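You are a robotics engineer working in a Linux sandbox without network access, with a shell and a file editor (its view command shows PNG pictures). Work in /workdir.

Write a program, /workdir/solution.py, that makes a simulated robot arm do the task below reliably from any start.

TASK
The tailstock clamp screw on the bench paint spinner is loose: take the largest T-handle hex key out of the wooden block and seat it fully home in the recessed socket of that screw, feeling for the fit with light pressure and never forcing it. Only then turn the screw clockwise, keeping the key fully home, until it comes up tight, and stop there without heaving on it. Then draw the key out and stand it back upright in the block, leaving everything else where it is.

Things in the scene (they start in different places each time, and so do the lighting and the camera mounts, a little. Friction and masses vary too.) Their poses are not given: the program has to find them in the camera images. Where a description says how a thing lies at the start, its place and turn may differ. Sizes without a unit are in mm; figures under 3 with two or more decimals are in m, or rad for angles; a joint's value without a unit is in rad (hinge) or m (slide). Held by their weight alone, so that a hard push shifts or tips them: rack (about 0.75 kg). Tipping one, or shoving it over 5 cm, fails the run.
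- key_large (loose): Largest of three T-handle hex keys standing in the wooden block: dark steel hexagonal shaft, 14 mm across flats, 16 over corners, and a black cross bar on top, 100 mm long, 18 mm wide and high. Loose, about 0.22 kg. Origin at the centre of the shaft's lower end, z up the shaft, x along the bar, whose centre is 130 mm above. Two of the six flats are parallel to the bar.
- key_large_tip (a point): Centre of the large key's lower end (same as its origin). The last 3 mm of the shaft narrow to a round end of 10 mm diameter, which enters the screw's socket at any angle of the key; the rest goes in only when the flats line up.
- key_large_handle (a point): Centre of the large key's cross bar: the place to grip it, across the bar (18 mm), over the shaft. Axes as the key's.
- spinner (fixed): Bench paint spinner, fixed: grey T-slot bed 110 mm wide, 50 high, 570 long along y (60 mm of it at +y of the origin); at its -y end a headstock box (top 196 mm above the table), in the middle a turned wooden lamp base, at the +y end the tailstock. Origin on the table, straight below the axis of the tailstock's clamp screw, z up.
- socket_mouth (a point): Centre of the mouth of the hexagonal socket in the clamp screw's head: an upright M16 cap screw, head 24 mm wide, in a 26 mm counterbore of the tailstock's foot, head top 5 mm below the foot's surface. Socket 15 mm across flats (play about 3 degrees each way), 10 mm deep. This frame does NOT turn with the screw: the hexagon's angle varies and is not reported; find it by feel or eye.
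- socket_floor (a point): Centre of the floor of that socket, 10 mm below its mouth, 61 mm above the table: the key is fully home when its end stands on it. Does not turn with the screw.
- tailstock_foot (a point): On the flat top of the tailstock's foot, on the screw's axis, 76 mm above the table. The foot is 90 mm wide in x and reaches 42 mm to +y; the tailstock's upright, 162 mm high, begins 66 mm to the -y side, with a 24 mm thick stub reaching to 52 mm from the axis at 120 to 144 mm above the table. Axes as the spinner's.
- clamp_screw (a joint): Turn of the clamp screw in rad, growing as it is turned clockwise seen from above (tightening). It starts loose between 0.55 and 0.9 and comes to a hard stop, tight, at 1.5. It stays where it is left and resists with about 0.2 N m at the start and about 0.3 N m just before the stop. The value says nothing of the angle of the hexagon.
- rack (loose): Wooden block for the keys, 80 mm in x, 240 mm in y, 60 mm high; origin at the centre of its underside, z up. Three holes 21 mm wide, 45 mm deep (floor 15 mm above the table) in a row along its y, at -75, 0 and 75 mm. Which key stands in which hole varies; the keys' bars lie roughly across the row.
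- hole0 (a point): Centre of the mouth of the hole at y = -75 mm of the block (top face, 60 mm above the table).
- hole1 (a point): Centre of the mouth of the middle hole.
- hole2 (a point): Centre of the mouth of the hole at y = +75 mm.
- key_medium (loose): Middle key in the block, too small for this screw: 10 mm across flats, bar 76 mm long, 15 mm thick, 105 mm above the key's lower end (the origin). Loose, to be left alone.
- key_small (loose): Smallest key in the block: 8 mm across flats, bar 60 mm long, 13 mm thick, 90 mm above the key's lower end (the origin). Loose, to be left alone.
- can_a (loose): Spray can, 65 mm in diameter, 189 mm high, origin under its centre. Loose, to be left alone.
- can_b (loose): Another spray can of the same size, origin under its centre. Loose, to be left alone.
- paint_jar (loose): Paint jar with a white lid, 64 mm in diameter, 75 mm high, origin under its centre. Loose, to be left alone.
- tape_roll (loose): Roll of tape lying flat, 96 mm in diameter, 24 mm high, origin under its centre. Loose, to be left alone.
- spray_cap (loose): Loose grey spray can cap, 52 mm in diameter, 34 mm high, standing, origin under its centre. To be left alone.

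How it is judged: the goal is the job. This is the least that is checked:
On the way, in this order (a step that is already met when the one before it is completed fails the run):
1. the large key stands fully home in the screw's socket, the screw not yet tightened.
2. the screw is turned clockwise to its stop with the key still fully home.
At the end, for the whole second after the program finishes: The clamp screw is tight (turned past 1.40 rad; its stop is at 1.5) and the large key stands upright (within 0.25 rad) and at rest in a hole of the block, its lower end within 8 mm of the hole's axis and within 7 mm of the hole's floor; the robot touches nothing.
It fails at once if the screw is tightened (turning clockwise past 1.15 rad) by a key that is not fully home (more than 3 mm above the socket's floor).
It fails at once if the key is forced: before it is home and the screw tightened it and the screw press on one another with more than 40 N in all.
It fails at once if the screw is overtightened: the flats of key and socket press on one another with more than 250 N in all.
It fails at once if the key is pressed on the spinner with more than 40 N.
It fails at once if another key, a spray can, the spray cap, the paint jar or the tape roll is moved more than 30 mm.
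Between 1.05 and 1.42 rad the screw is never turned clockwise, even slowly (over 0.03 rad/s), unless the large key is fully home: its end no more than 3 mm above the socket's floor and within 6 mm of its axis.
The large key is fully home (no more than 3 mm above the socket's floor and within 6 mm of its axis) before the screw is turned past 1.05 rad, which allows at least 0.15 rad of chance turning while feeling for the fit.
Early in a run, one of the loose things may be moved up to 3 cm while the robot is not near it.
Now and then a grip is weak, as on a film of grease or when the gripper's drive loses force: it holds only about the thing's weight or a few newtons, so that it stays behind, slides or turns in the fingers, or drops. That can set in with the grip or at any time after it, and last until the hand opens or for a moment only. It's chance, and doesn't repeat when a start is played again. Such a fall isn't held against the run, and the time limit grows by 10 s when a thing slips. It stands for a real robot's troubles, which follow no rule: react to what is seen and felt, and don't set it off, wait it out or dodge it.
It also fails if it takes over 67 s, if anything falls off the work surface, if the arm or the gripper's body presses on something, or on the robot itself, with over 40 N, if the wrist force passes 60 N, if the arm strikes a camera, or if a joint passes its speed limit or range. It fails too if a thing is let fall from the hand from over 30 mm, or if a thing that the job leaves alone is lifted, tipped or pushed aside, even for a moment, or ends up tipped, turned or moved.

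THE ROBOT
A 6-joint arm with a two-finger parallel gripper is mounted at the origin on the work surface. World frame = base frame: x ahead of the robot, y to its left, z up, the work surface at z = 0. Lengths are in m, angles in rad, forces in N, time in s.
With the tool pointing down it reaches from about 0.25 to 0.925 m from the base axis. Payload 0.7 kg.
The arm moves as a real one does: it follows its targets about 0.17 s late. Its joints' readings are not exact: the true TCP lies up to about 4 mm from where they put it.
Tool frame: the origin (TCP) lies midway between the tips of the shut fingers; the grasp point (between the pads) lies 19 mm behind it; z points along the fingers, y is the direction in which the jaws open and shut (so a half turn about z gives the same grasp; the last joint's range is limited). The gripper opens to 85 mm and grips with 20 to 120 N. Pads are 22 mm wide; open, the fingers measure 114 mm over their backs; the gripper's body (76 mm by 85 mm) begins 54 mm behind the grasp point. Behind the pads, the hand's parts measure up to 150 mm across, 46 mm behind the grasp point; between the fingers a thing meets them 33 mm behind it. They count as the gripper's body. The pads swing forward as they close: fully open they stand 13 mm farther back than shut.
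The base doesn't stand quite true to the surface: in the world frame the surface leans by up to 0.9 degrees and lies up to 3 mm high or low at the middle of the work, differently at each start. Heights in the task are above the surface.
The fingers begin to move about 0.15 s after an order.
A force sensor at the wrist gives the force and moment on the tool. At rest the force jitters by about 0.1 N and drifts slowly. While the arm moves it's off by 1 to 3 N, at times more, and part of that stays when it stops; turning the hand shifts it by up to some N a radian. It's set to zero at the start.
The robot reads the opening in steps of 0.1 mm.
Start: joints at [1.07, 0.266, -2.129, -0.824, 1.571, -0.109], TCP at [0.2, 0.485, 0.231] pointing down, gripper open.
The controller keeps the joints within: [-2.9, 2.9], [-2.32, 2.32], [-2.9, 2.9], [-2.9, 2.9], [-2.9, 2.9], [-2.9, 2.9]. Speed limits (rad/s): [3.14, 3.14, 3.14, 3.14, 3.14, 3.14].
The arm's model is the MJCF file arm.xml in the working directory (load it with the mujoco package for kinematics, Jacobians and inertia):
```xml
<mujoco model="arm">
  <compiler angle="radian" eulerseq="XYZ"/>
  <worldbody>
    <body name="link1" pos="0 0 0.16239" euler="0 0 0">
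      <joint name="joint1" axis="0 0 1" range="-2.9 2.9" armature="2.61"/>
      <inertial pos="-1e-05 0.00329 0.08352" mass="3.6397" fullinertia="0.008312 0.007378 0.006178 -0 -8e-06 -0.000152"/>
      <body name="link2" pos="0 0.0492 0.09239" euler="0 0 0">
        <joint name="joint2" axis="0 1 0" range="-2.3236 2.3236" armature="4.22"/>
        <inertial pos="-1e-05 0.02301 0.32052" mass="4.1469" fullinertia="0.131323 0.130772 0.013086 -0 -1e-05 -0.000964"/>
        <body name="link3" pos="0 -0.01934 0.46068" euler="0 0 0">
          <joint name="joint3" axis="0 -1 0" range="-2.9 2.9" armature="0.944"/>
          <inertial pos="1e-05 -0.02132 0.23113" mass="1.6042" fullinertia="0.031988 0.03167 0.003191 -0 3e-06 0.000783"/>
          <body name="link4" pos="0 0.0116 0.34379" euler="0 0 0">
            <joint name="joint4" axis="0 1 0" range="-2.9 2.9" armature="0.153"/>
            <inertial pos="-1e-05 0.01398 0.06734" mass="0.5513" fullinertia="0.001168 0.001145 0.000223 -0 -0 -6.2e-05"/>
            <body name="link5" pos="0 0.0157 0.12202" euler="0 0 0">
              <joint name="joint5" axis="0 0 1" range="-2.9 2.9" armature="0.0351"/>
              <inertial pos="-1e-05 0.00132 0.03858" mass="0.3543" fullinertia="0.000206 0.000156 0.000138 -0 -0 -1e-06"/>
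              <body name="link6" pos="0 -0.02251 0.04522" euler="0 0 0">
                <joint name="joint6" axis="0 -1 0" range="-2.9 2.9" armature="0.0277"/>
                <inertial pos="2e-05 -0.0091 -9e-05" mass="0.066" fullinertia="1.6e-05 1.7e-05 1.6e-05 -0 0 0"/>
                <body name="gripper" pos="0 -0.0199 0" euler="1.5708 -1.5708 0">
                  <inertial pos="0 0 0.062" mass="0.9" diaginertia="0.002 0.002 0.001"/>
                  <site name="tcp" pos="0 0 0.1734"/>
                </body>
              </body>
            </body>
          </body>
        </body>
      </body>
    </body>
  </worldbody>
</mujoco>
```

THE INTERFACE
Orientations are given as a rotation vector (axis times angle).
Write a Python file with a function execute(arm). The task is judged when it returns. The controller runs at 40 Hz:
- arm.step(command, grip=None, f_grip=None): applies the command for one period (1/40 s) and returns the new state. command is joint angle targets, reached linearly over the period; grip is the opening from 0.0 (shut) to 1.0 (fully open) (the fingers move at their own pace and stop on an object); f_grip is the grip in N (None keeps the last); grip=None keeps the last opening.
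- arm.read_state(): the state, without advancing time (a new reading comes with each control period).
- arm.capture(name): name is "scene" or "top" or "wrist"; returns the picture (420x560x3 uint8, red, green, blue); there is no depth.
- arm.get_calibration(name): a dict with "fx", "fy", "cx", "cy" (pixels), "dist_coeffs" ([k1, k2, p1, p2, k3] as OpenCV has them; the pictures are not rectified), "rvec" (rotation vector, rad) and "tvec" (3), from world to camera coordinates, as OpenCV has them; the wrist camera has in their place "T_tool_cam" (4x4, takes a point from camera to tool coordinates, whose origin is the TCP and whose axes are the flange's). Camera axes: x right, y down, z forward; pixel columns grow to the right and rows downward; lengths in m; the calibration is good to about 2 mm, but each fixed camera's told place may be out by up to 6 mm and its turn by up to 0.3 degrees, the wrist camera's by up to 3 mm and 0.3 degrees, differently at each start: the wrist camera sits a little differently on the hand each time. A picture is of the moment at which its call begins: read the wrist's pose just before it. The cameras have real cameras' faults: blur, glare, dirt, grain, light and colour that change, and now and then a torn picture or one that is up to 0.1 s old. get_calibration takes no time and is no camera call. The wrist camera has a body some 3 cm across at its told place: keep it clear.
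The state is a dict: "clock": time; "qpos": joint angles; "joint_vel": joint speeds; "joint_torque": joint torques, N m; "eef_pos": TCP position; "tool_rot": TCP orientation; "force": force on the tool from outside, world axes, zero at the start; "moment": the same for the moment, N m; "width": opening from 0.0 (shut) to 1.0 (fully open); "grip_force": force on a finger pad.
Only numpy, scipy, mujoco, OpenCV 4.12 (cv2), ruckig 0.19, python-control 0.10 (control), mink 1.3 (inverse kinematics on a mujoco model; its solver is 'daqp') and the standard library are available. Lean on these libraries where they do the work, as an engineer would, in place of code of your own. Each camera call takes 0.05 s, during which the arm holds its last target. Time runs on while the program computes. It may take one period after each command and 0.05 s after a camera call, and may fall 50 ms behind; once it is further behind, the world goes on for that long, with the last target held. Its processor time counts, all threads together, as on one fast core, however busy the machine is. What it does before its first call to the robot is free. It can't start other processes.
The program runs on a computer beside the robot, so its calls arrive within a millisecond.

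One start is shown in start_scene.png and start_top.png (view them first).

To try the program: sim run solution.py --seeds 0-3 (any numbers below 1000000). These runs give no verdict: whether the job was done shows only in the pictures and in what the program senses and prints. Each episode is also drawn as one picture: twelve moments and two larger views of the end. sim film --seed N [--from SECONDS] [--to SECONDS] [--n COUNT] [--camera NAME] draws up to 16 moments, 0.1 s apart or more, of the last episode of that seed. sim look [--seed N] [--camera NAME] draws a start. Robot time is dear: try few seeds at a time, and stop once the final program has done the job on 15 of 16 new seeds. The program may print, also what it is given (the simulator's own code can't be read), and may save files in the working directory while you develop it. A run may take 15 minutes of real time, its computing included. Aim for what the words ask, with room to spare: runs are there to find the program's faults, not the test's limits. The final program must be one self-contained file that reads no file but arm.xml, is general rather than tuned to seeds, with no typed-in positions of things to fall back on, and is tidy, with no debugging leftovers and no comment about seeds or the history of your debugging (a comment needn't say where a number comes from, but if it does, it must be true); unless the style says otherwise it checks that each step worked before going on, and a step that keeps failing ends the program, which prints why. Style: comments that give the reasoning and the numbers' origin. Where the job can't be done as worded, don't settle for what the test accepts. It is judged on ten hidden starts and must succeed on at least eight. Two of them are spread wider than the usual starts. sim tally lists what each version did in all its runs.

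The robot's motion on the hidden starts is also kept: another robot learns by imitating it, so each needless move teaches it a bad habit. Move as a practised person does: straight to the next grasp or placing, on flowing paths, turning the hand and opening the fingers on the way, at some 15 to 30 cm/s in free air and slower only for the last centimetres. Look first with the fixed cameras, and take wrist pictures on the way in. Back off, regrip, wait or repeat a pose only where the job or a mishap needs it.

View /workdir/start_scene.png

View /workdir/start_top.png

```bash
cd /workdir; ls -la; sim --help; sim run --help; sim look --help; sim film --help; nproc; python -V
```

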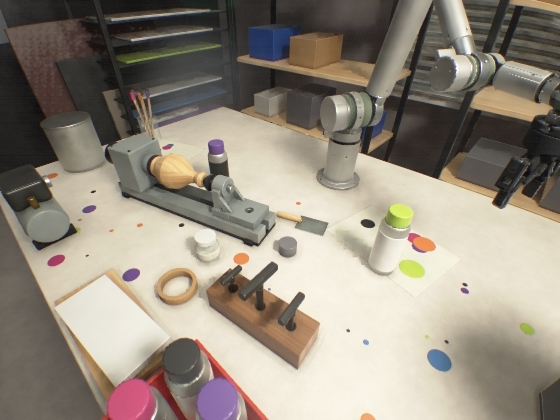

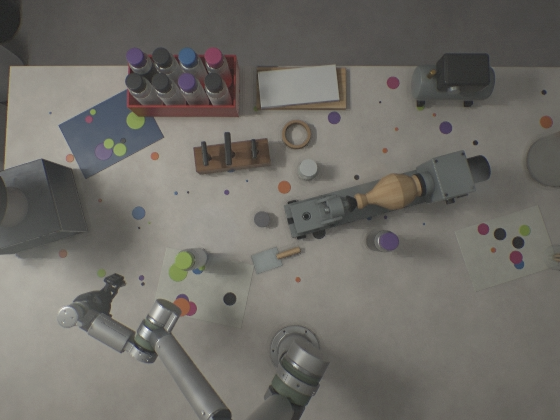

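```text
total 624
drwxr-xr-x  3 agent agent   4096 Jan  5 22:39 .
drwxr-xr-x 23 root  root    4096 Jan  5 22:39 ..
-rw-r--r--  1 agent agent   2070 Jan  1  1970 arm.xml
drwxr-xr-x  2 agent agent   4096 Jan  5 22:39 pics
-rw-r--r--  1 agent agent 324345 Jan  1  1970 start_scene.png
-rw-r--r--  1 agent agent 294443 Jan  1  1970 start_top.png
usage: sim [-h] {run,look,film,tally} ...

positional arguments:
  {run,look,film,tally}

options:
  -h, --help            show this help message and exit
usage: sim run [-h] [--seeds SEEDS] [--film] program

positional arguments:
  program

options:
  -h, --help     show this help message and exit
  --seeds SEEDS
  --film
usage: sim look [-h] [--seed SEED] [--camera CAMERA]

options:
  -h, --help       show this help message and exit
  --seed SEED
  --camera CAMERA
usage: sim film [-h] [--seed SEED] [--from START] [--to STOP] [--n N]
                [--camera CAMERA]

options:
  -h, --help       show this help message and exit
  --seed SEED
  --from START
  --to STOP
  --n N
  --camera CAMERA
4
Python 3.13.15
```

```bash
cd /workdir; for s in 1 2 3 4 5 6; do sim look --seed $s --camera top; done; sim look --seed 1 --camera wrist; ls pics; pip list 2>/dev/null
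```

```text
picture: /workdir/pics/look_1.png
picture: /workdir/pics/look_2.png
picture: /workdir/pics/look_3.png
picture: /workdir/pics/look_4.png
picture: /workdir/pics/look_5.png
picture: /workdir/pics/look_6.png
picture: /workdir/pics/look_7.png
look_1.png
look_2.png
look_3.png
look_4.png
look_5.png
look_6.png
look_7.png
```

```bash
cd /workdir; python -c "
import cv2,numpy as np
I=[cv2.imread(f'pics/look_{i}.png') for i in range(1,8)]
print([i.shape for i in I])
cv2.imwrite('m.png',np.vstack([np.hstack(I[:3]),np.hstack(I[3:6])]))"
```

View /workdir/m.png

View /workdir/pics/look_7.png

```text
[(420, 560, 3), (420, 560, 3), (420, 560, 3), (420, 560, 3), (420, 560, 3), (420, 560, 3), (420, 560, 3)]
```

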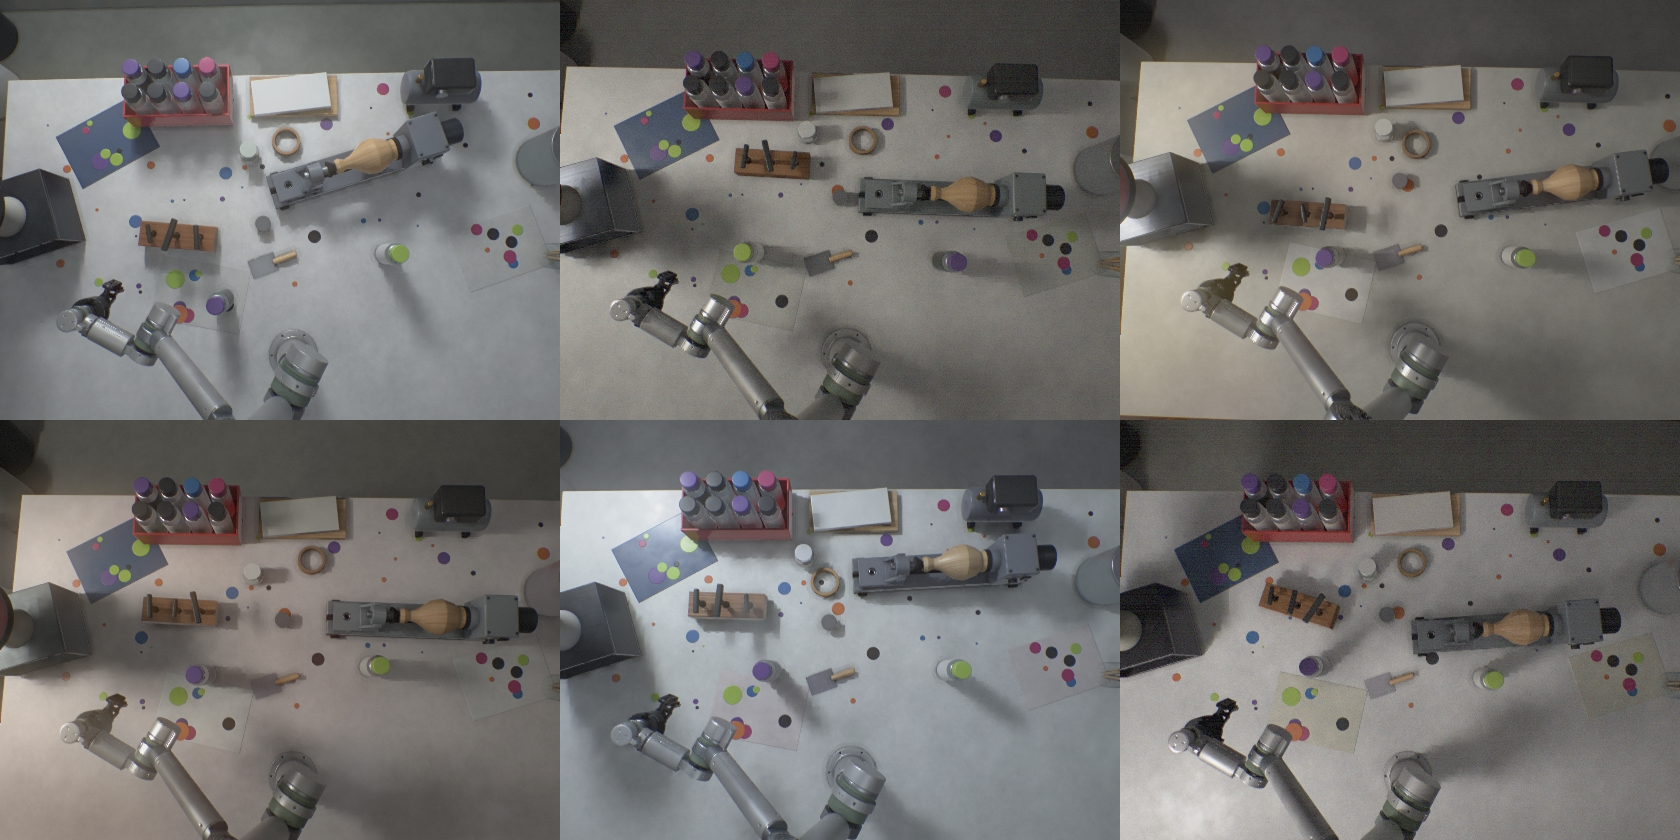

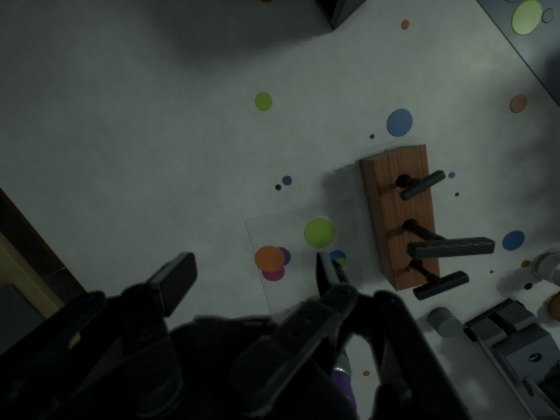

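```bash
cd /workdir; mkdir -p data; cat > grab.py <<'E'
import numpy as np, pickle, time, os
def execute(arm):
    d={'st':arm.read_state()}
    for n in ('top','scene','wrist'):
        d[n]=arm.capture(n); d['c'+n]=arm.get_calibration(n)
    i=int(abs(d['ctop']['tvec'][0])*1e9)%100000
    pickle.dump(d,open(f'data/s_{i}.pk','wb'))
    print(i)
    if len(os.listdir('data'))<3:
        np.set_printoptions(precision=4,suppress=True)
        for k in ('st','ctop','cscene','cwrist'): print(d[k])
E
time sim run grab.py --seeds 0-1; ls data
```

```text
seed 0: ran (1.45 s)
  peaks (forces smoothed over 0.04 s; joint_speed as a share of its limit): {'wrist_N': 0.02, 'joint_speed': 0.0}
  printed:
    14496
    {'clock': 0.0, 'qpos': array([ 1.0699,  0.2662, -2.1291, -0.8231,  1.5708, -0.1091]), 'joint_vel': array([ 0.0008, -0.0005, -0.0015, -0.0005, -0.0013,  0.0001]), 'joint_torque': array([ -0.038 , -16.774 ,   9.1307,  -2.5249,  -0.0078,   0.0045]), 'eef_pos': array([0.2003, 0.4849, 0.2308]), 'tool_rot': array([ 2.6108,  1.7462, -0.0019]), 'force': array([0., 0., 0.]), 'moment': array([-0.    , -0.0004,  0.0003]), 'grip_force': 0.0, 'width': 1.000046838407494}
    {'fx': 403.42750000000007, 'fy': 403.2991666666667, 'cx': 281.775, 'cy': 209.22583333333333, 'dist_coeffs': array([ 0.0076, -0.0499, -0.0001, -0.0005,  0.0331]), 'rvec': array([ 2.1583, -2.175 ,  0.1028]), 'tvec': array([0.0253, 0.4699, 1.288 ])}
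    {'fx': 284.3925, 'fy': 282.8, 'cx': 259.99625, 'cy': 215.275, 'dist_coeffs': array([ 0.021, -0.033,  0.   ,  0.   ,  0.   ]), 'rvec': array([ 0.9475,  2.4158, -1.104 ]), 'tvec': array([ 0.3002, -0.1351,  1.077 ])}
    {'fx': 204.64448105436574, 'fy': 204.26392092257, 'cx': 288.86177924217463, 'cy': 214.47495881383855, 'dist_coeffs': array([0., 0., 0., 0., 0.]), 'T_tool_cam': array([[ 0.0014, -0.9564, -0.2921,  0.075 ],
           [ 1.    ,  0.0015,  0.0002,  0.0216],
           [ 0.0002, -0.2921,  0.9564, -0.1426],
           [ 0.    ,  0.    ,  0.    ,  1.    ]])}
seed 1: ran (1.45 s)
  peaks (forces smoothed over 0.04 s; joint_speed as a share of its limit): {'wrist_N': 0.02, 'joint_speed': 0.0}
  printed:
    55680
    {'clock': 0.0, 'qpos': array([ 1.0699,  0.2662, -2.1291, -0.8231,  1.5708, -0.1091]), 'joint_vel': array([-0.0002,  0.0004, -0.0015,  0.0003,  0.0016,  0.0016]), 'joint_torque': array([ -0.1998, -16.5161,   9.2459,  -2.5361,  -0.0006,   0.0105]), 'eef_pos': array([0.2003, 0.4849, 0.2308]), 'tool_rot': array([ 2.6108,  1.7462, -0.0019]), 'force': array([0., 0., 0.]), 'moment': array([0.0051, 0.0034, 0.0019]), 'grip_force': 0.0, 'width': 1.000046838407494}
    {'fx': 403.42750000000007, 'fy': 403.2991666666667, 'cx': 281.775, 'cy': 209.22583333333333, 'dist_coeffs': array([ 0.0076, -0.0499, -0.0001, -0.0005,  0.0331]), 'rvec': array([ 2.1488, -2.1926,  0.1048]), 'tvec': array([0.0466, 0.4657, 1.3096])}
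    {'fx': 284.3925, 'fy': 282.8, 'cx': 259.99625, 'cy': 215.275, 'dist_coeffs': array([ 0.021, -0.033,  0.   ,  0.   ,  0.   ]), 'rvec': array([ 0.9837,  2.3594, -1.1228]), 'tvec': array([ 0.2797, -0.1451,  1.0556])}
    {'fx': 204.64448105436574, 'fy': 204.26392092257, 'cx': 288.86177924217463, 'cy': 214.47495881383855, 'dist_coeffs': array([0., 0., 0., 0., 0.]), 'T_tool_cam': array([[ 0.0014, -0.9564, -0.2921,  0.075 ],
           [ 1.    ,  0.0015,  0.0002,  0.0216],
           [ 0.0002, -0.2921,  0.9564, -0.1426],
           [ 0.    ,  0.    ,  0.    ,  1.    ]])}
2 run
s_14496.pk
s_55680.pk

real	0m5.011s
user	0m0.031s
sys	0m0.004s
```

```bash
cd /workdir; sim run grab.py --seeds 2-9 | grep -A3 '^seed' | awk '/^seed/{s=$2;sub(":","",s)} /^    [0-9]+$/{system("mv data/s_"$1".pk data/start"s".pk")}'; mv data/s_14496.pk data/start0.pk; mv data/s_55680.pk data/start1.pk; ls data
cat > t1.py <<'E'
import cv2,numpy as np,pickle
def ortho(im,c,z,res=.0015):
    xs=np.arange(.75,.2,-res); ys=np.arange(.5,-.7,-res)
    X,Y=np.meshgrid(xs,ys,indexing='ij')
    P=np.stack([X,Y,X*0+z],-1).reshape(-1,3)
    uv=cv2.projectPoints(P,c['rvec'],c['tvec'],np.array([[c['fx'],0,c['cx']],[0,c['fy'],c['cy']],[0,0,1]]),c['dist_coeffs'])[0].reshape(*X.shape,2).astype('f4')
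    return cv2.remap(im,uv,None,cv2.INTER_CUBIC)[...,::-1]
I=[]
for s in (0,2,6,7,8,9):
    d=pickle.load(open(f'data/start{s}.pk','rb')); I.append(cv2.convertScaleAbs(ortho(d['top'],d['ctop'],.07),alpha=1.4))
cv2.imwrite('m.png',np.vstack([np.hstack(I[i:i+2]) for i in (0,2,4)]))
E
python t1.py
```

View /workdir/m.png

```text
start0.pk
start1.pk
start2.pk
start3.pk
start4.pk
start5.pk
start6.pk
start7.pk
start8.pk
start9.pk
```

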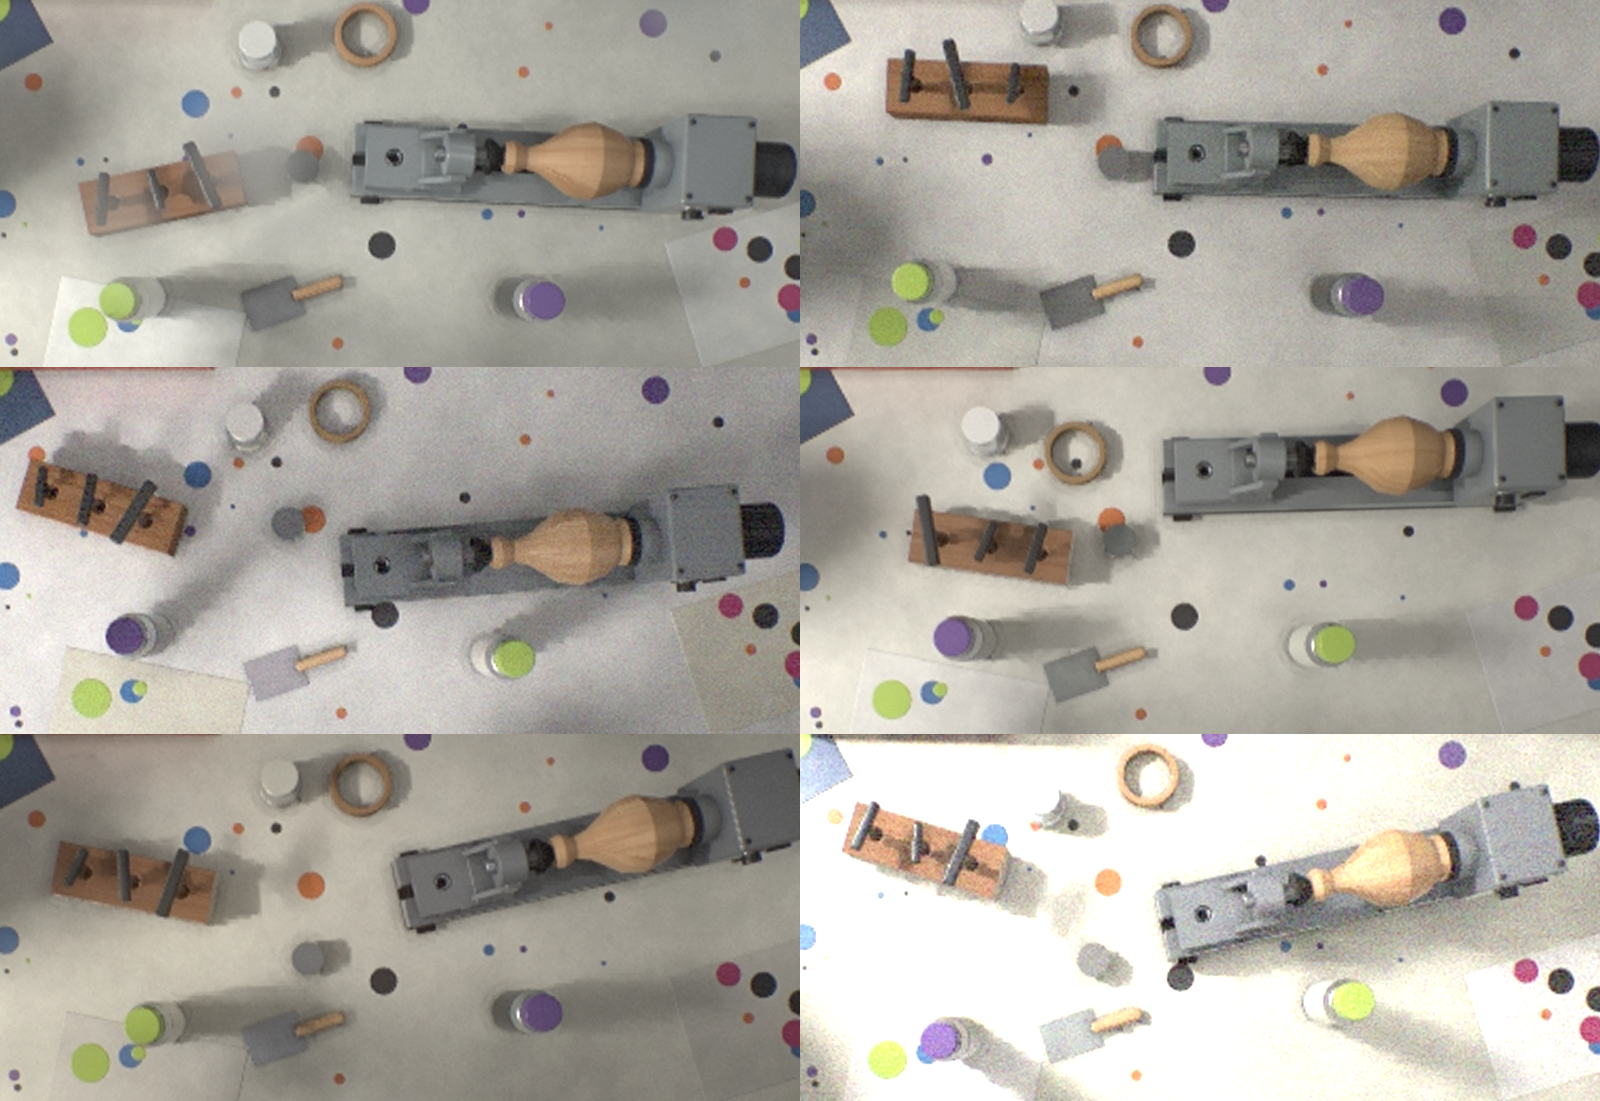

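```bash
cd /workdir; cat > base.py <<'E'
import cv2, mujoco, numpy as np
from scipy.spatial.transform import Rotation
from scipy.optimize import least_squares
from ruckig import Ruckig, InputParameter, Trajectory, Synchronization
cv2.setNumThreads(1)
def rot_z(a):
    c,s=np.cos(a),np.sin(a); return np.array([[c,-s,0],[s,c,0],[0,0,1.]])
DOWN=np.diag([1.,-1,-1])
class View:
    def __init__(s,image,cal,tool=None):
        s.image=image; s.K=np.array([[cal['fx'],0,cal['cx']],[0,cal['fy'],cal['cy']],[0,0,1.]]); s.dist=np.asarray(cal['dist_coeffs'],float)
        if tool is None:
            s.R=Rotation.from_rotvec(cal['rvec']).as_matrix().T; s.eye=-s.R@cal['tvec']
        else:
            T=np.asarray(cal['T_tool_cam']); s.R=tool[1]@T[:3,:3]; s.eye=tool[0]+tool[1]@T[:3,3]
    def project(s,P):
        c=(np.asarray(P)-s.eye)@s.R; x,y=c[...,0]/c[...,2],c[...,1]/c[...,2]
        k1,k2,p1,p2,k3=s.dist; r=x*x+y*y; g=1+r*(k1+r*(k2+r*k3))
        return np.stack([s.K[0,0]*(x*g+2*p1*x*y+p2*(r+2*x*x))+s.K[0,2],s.K[1,1]*(y*g+p1*(r+2*y*y)+2*p2*x*y)+s.K[1,2]],-1)
    def plan(s,img,centre,half,res):
        n=np.round(np.broadcast_to(half,2)/res).astype(int)
        X,Y=np.mgrid[-n[0]:n[0]+1,-n[1]:n[1]+1]*res
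        P=np.stack([X,Y,0*X],-1)+centre
        return cv2.remap(img,s.project(P).astype('f4'),None,cv2.INTER_LINEAR,borderMode=cv2.BORDER_REPLICATE),P
def feats(im):
    L=np.log(cv2.GaussianBlur(im.astype('f4'),(0,0),.8)+8)
    warm=L[...,0]-.5*(L[...,1]+L[...,2]); 
    return warm-np.median(warm[::4,::4]), L.mean(2)
def search(maps,P,res,shape,reach,angles):
    n=int(reach/res); X,Y=np.mgrid[-n:n+1,-n:n+1].astype('f4')*res; best=(-9,)
    for a in angles:
        c,s=np.cos(a),np.sin(a); ts,m=shape(c*X+s*Y,c*Y-s*X)
        sc=0
        for t,f in zip(ts,maps):
            k=(t&m)/(t&m).sum()-(~t&m)/(~t&m).sum()
            sc=sc+cv2.filter2D(f,-1,k[m.any(1)][:,m.any(0)].astype('f4'))
        i=np.unravel_index(sc.argmax(),sc.shape)
        if sc[i]>best[0]: best=(sc[i],P[i],a)
    return best
def box(x,y,a,b): return (abs(x)<a)&(abs(y)<b)
def rack_shape(x,y): return [box(x,y,.042,.122)],box(x,y,.065,.145)
def spin_shape(x,y):
    lamp=(x/.052)**2+((y+.05)/.08)**2<1
    return [lamp,box(x,y,.058,.285)&~lamp],box(x,y,.085,.315)
def survey(v):
    warm,lum=feats(v.image)
    w,P=v.plan(np.clip(warm,0,.25)/.25,[.48,0,.06],(.3,.65),.004)
    rack=search([w],P,.004,rack_shape,.16,np.radians(np.arange(-90,90,6)))
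    w,P=v.plan(np.clip(warm,0,.25)/.25,[.5,0,.076],(.35,.75),.008)
    l,_=v.plan(lum,[.5,0,.076],(.35,.75),.008)
    d=np.clip(cv2.morphologyEx(l,cv2.MORPH_CLOSE,np.ones((25,25)))-l,0,.5)/.5
    sp=search([w,d],P,.008,spin_shape,.33,np.radians(np.arange(-180,180,5)))
    g=sp[1]+rot_z(sp[2])@[0,.225,0]
    l,P=v.plan(-lum,g,.07,.002)
    so=search([l],P,.002,lambda x,y:([np.hypot(x,y)<.013],np.hypot(x,y)<.03),.03,[0])
    return rack,sp,g,so
E
cat > t2.py <<'E'
from base import *; import pickle,time
I=[]
for s in range(10):
    d=pickle.load(open(f'data/start{s}.pk','rb')); v=View(d['top'],d['ctop']); t=time.time(); r,sp,g,so=survey(v)
    print(s,round(time.time()-t,2),*[np.round(x,3) for x in (*r,sp[0],sp[2],g,so[0],so[1]-g)])
E
python t2.py
```

```text
0 0.35 0.619 [ 0.512 -0.356  0.06 ] 0.0 1.227 -3.142 [ 0.508 -0.649  0.076] 0.441 [0.016 0.006 0.   ]
1 0.31 0.758 [0.384 0.372 0.06 ] -0.105 1.097 0.349 [0.527 0.011 0.076] 0.4 [-0.006  0.052  0.   ]
2 0.32 0.75 [0.612 0.252 0.06 ] 0.0 1.259 0.087 [ 0.496 -0.104  0.076] 0.575 [0.02 0.07 0.  ]
3 0.32 0.659 [0.42  0.348 0.06 ] 0.0 1.232 0.175 [ 0.485 -0.202  0.076] 0.53 [-0.004  0.07   0.   ]
4 0.32 0.662 [0.524 0.376 0.06 ] 0.0 1.212 0.087 [ 0.488 -0.176  0.076] 0.498 [0.02 0.07 0.  ]
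5 0.45 0.556 [0.536 0.392 0.06 ] 0.0 0.962 0.087 [ 0.632 -0.072  0.076] 0.494 [-0.004  0.05   0.   ]
6 0.45 0.696 [0.54  0.348 0.06 ] -0.314 1.296 0.087 [ 0.456 -0.088  0.076] 0.491 [-0.012  0.07   0.   ]
7 0.36 0.717 [0.48  0.216 0.06 ] -0.105 1.253 0.087 [ 0.584 -0.112  0.076] 0.417 [0.01  0.008 0.   ]
8 0.36 0.695 [0.528 0.3   0.06 ] -0.209 1.367 0.262 [ 0.522 -0.175  0.076] 0.547 [-0.008  0.07   0.   ]
9 0.33 0.702 [0.576 0.312 0.06 ] -0.314 1.108 0.349 [ 0.455 -0.125  0.076] 0.472 [-0.048  0.046  0.   ]
```

```bash
cd /workdir; python - <<'E'
s=open('base.py').read()
s=s[:s.index('def search')]+'''
def sample(img,uv):
    f=uv.reshape(-1,uv.shape[-2],2).astype('f4')
    out=cv2.remap(img,f,None,cv2.INTER_LINEAR,borderMode=cv2.BORDER_REPLICATE)
    return out.reshape(uv.shape[:-1]+img.shape[2:])
def patch(x,y,z):
    return np.stack(np.meshgrid(x,y,z),-1).reshape(-1,3)
def ring(r,z,n=16):
    a=np.arange(n)*2*np.pi/n; return np.c_[r*np.cos(a),r*np.sin(a),np.full(n,z)]
def probe(v,img,poses,pts):
    c,s=np.cos(poses[:,2:]),np.sin(poses[:,2:])
    x=poses[:,:1]+c*pts[:,0]-s*pts[:,1]; y=poses[:,1:2]+s*pts[:,0]+c*pts[:,1]
    return sample(img,v.project(np.stack([x,y,0*x+pts[:,2]],-1)))
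def peaks(score,P,n,size):
    i=np.argwhere(score>=cv2.dilate(score,np.ones((size,size)))); i=i[np.argsort(-score[tuple(i.T)])[:n]]
    return P[tuple(i.T)][:,:2]
L=np.linspace
def best_pose(score,places,angles,step):
    poses=np.array([[*p,a] for p in places for a in angles]); 
    for k in (1,.4,.15):
        poses=poses[score(poses).argmax()]+patch(*[L(-2,2,5)*k*d for d in step])
    sc=score(poses); return poses[sc.argmax()],sc.max()
def survey(v):
    warm,lum=feats(v.image); wood=np.clip(warm/.2,0,1)
    l,P=v.plan(lum,[.5,0,.076],(.3,.55),.003)
    spots=peaks(cv2.GaussianBlur(l,(0,0),6)-cv2.GaussianBlur(l,(0,0),2.5),P,60,9)
    def spinner(ps):
        f=lambda im,pts:probe(v,im,ps,pts)
        foot=f(lum,ring(.028,.076,10)); level=foot.mean(1)
        return (f(wood,np.r_[patch([-.03,0,.03],[-.25,-.28,-.31],[.14]),patch([0],[-.165,-.21,-.34],[.14])]).mean(1)
          -f(wood,np.r_[ring(.028,.076,4),patch([0],[-.07,-.1],[.15]),patch([-.03,.03],[-.45],[.196])]).mean(1)
          +np.clip(level-f(lum,ring(.006,.07,5)).mean(1),-1,.4)*2-2*foot.std(1)
          +np.clip(f(lum,patch([-.08,.08],[.04,-.03,-.1],[0])).mean(1)-level,-1,.4))
    sp=best_pose(spinner,spots,np.radians(np.arange(-180,180,6)),(.002,.002,.03))
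    w,P=v.plan(wood,[.48,0,.06],(.3,.65),.006)
    q=(P-[*sp[0][:2],0])@rot_z(sp[0][2]); w[(abs(q[...,0])<.09)&(q[...,1]<.06)]=0
    def rack(ps):
        return probe(v,wood,ps,patch([-.034,-.015,.015,.034],L(-.114,.114,12),[.06])).mean(1)-probe(v,wood,ps,np.r_[patch([-.05,.05],L(-.11,.11,8),[.045]),patch(L(-.03,.03,4),[-.132,.132],[.045])]).mean(1)
    r=best_pose(rack,peaks(cv2.GaussianBlur(w,(0,0),8),P,8,7),np.radians(np.arange(-90,90,8)),(.012,.02,.08))
    def bar(ps):
        x=L(-.045,.045,13)
        mid=probe(v,lum+warm,ps,patch(x,[0],[.15]))
        side=np.minimum(*[probe(v,lum+warm,ps,patch(x,[y],[.145])) for y in (-.016,.016)])
        wide=np.maximum(*[probe(v,lum+warm,ps,patch(x,[y],[.145])) for y in (-.005,.005)])
        return np.clip(side-(mid+wide)/2,-.2,.3).mean(1)/.3
    ks=[best_pose(bar,r[0][:2]+(rot_z(r[0][2])@[0,y,0])[:2]+patch([-.007,0,.007],[-.007,0,.007],[0])[:,:2],r[0][2]+np.radians(np.arange(-60,61,10)),(.003,.002,.06)) for y in (-.075,0,.075)]
    return sp,r,ks
'''
open('base.py','w').write(s)
E
cat > t2.py <<'E'
from base import *; import pickle,time
I=[]
for s in range(10):
    d=pickle.load(open(f'data/start{s}.pk','rb')); v=View(d['top'],d['ctop']); t=time.time(); sp,r,ks=survey(v)
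    k=max(ks,key=lambda k:k[1])
    print(s,round(time.time()-t,2),*[np.round(x,3) for x in (*sp,*r,[k[1] for k in ks],(k[0]-r[0])@rot_z(r[0][2]))])
E
python t2.py
```

```text
0 0.07 [ 0.517 -0.084 -0.033] 2.037 [0.46  0.263 0.196] 0.613 [0.391 0.364 0.486] [-0.006  0.066 -0.253]
1 0.06 [0.537 0.018 0.268] 1.974 [ 0.386  0.375 -0.095] 0.811 [0.731 0.895 0.435] [ 0.001 -0.    -0.157]
2 0.06 [ 0.521 -0.087 -0.046] 2.117 [ 0.619  0.257 -0.043] 0.783 [0.451 1.    0.746] [ 0.    -0.009  0.25 ]
3 0.05 [ 0.491 -0.201  0.13 ] 2.052 [ 0.423  0.352 -0.035] 0.751 [0.837 0.075 0.358] [-0.005 -0.077 -0.115]
4 0.05 [ 0.506 -0.168 -0.009] 2.055 [ 0.526  0.377 -0.047] 0.725 [0.843 0.372 0.541] [-0.    -0.075  0.244]
5 0.07 [ 0.638 -0.073  0.022] 2.042 [ 0.538  0.391 -0.035] 0.717 [0.424 0.698 0.52 ] [ 0.004  0.001 -0.139]
6 0.07 [ 0.45  -0.074  0.117] 2.129 [ 0.541  0.353 -0.302] 0.799 [0.962 0.787 0.506] [ 0.003 -0.071 -0.259]
7 0.06 [ 0.597 -0.108  0.03 ] 2.111 [ 0.483  0.216 -0.131] 0.83 [0.643 0.555 0.904] [0.001 0.071 0.295]
8 0.06 [ 0.53  -0.16   0.206] 2.17 [ 0.531  0.304 -0.187] 0.763 [0.775 0.607 0.39 ] [-0.002 -0.077 -0.124]
9 0.06 [ 0.481 -0.098  0.187] 1.844 [ 0.577  0.313 -0.314] 0.844 [0.774 0.421 0.619] [ 0.002 -0.072 -0.054]
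```

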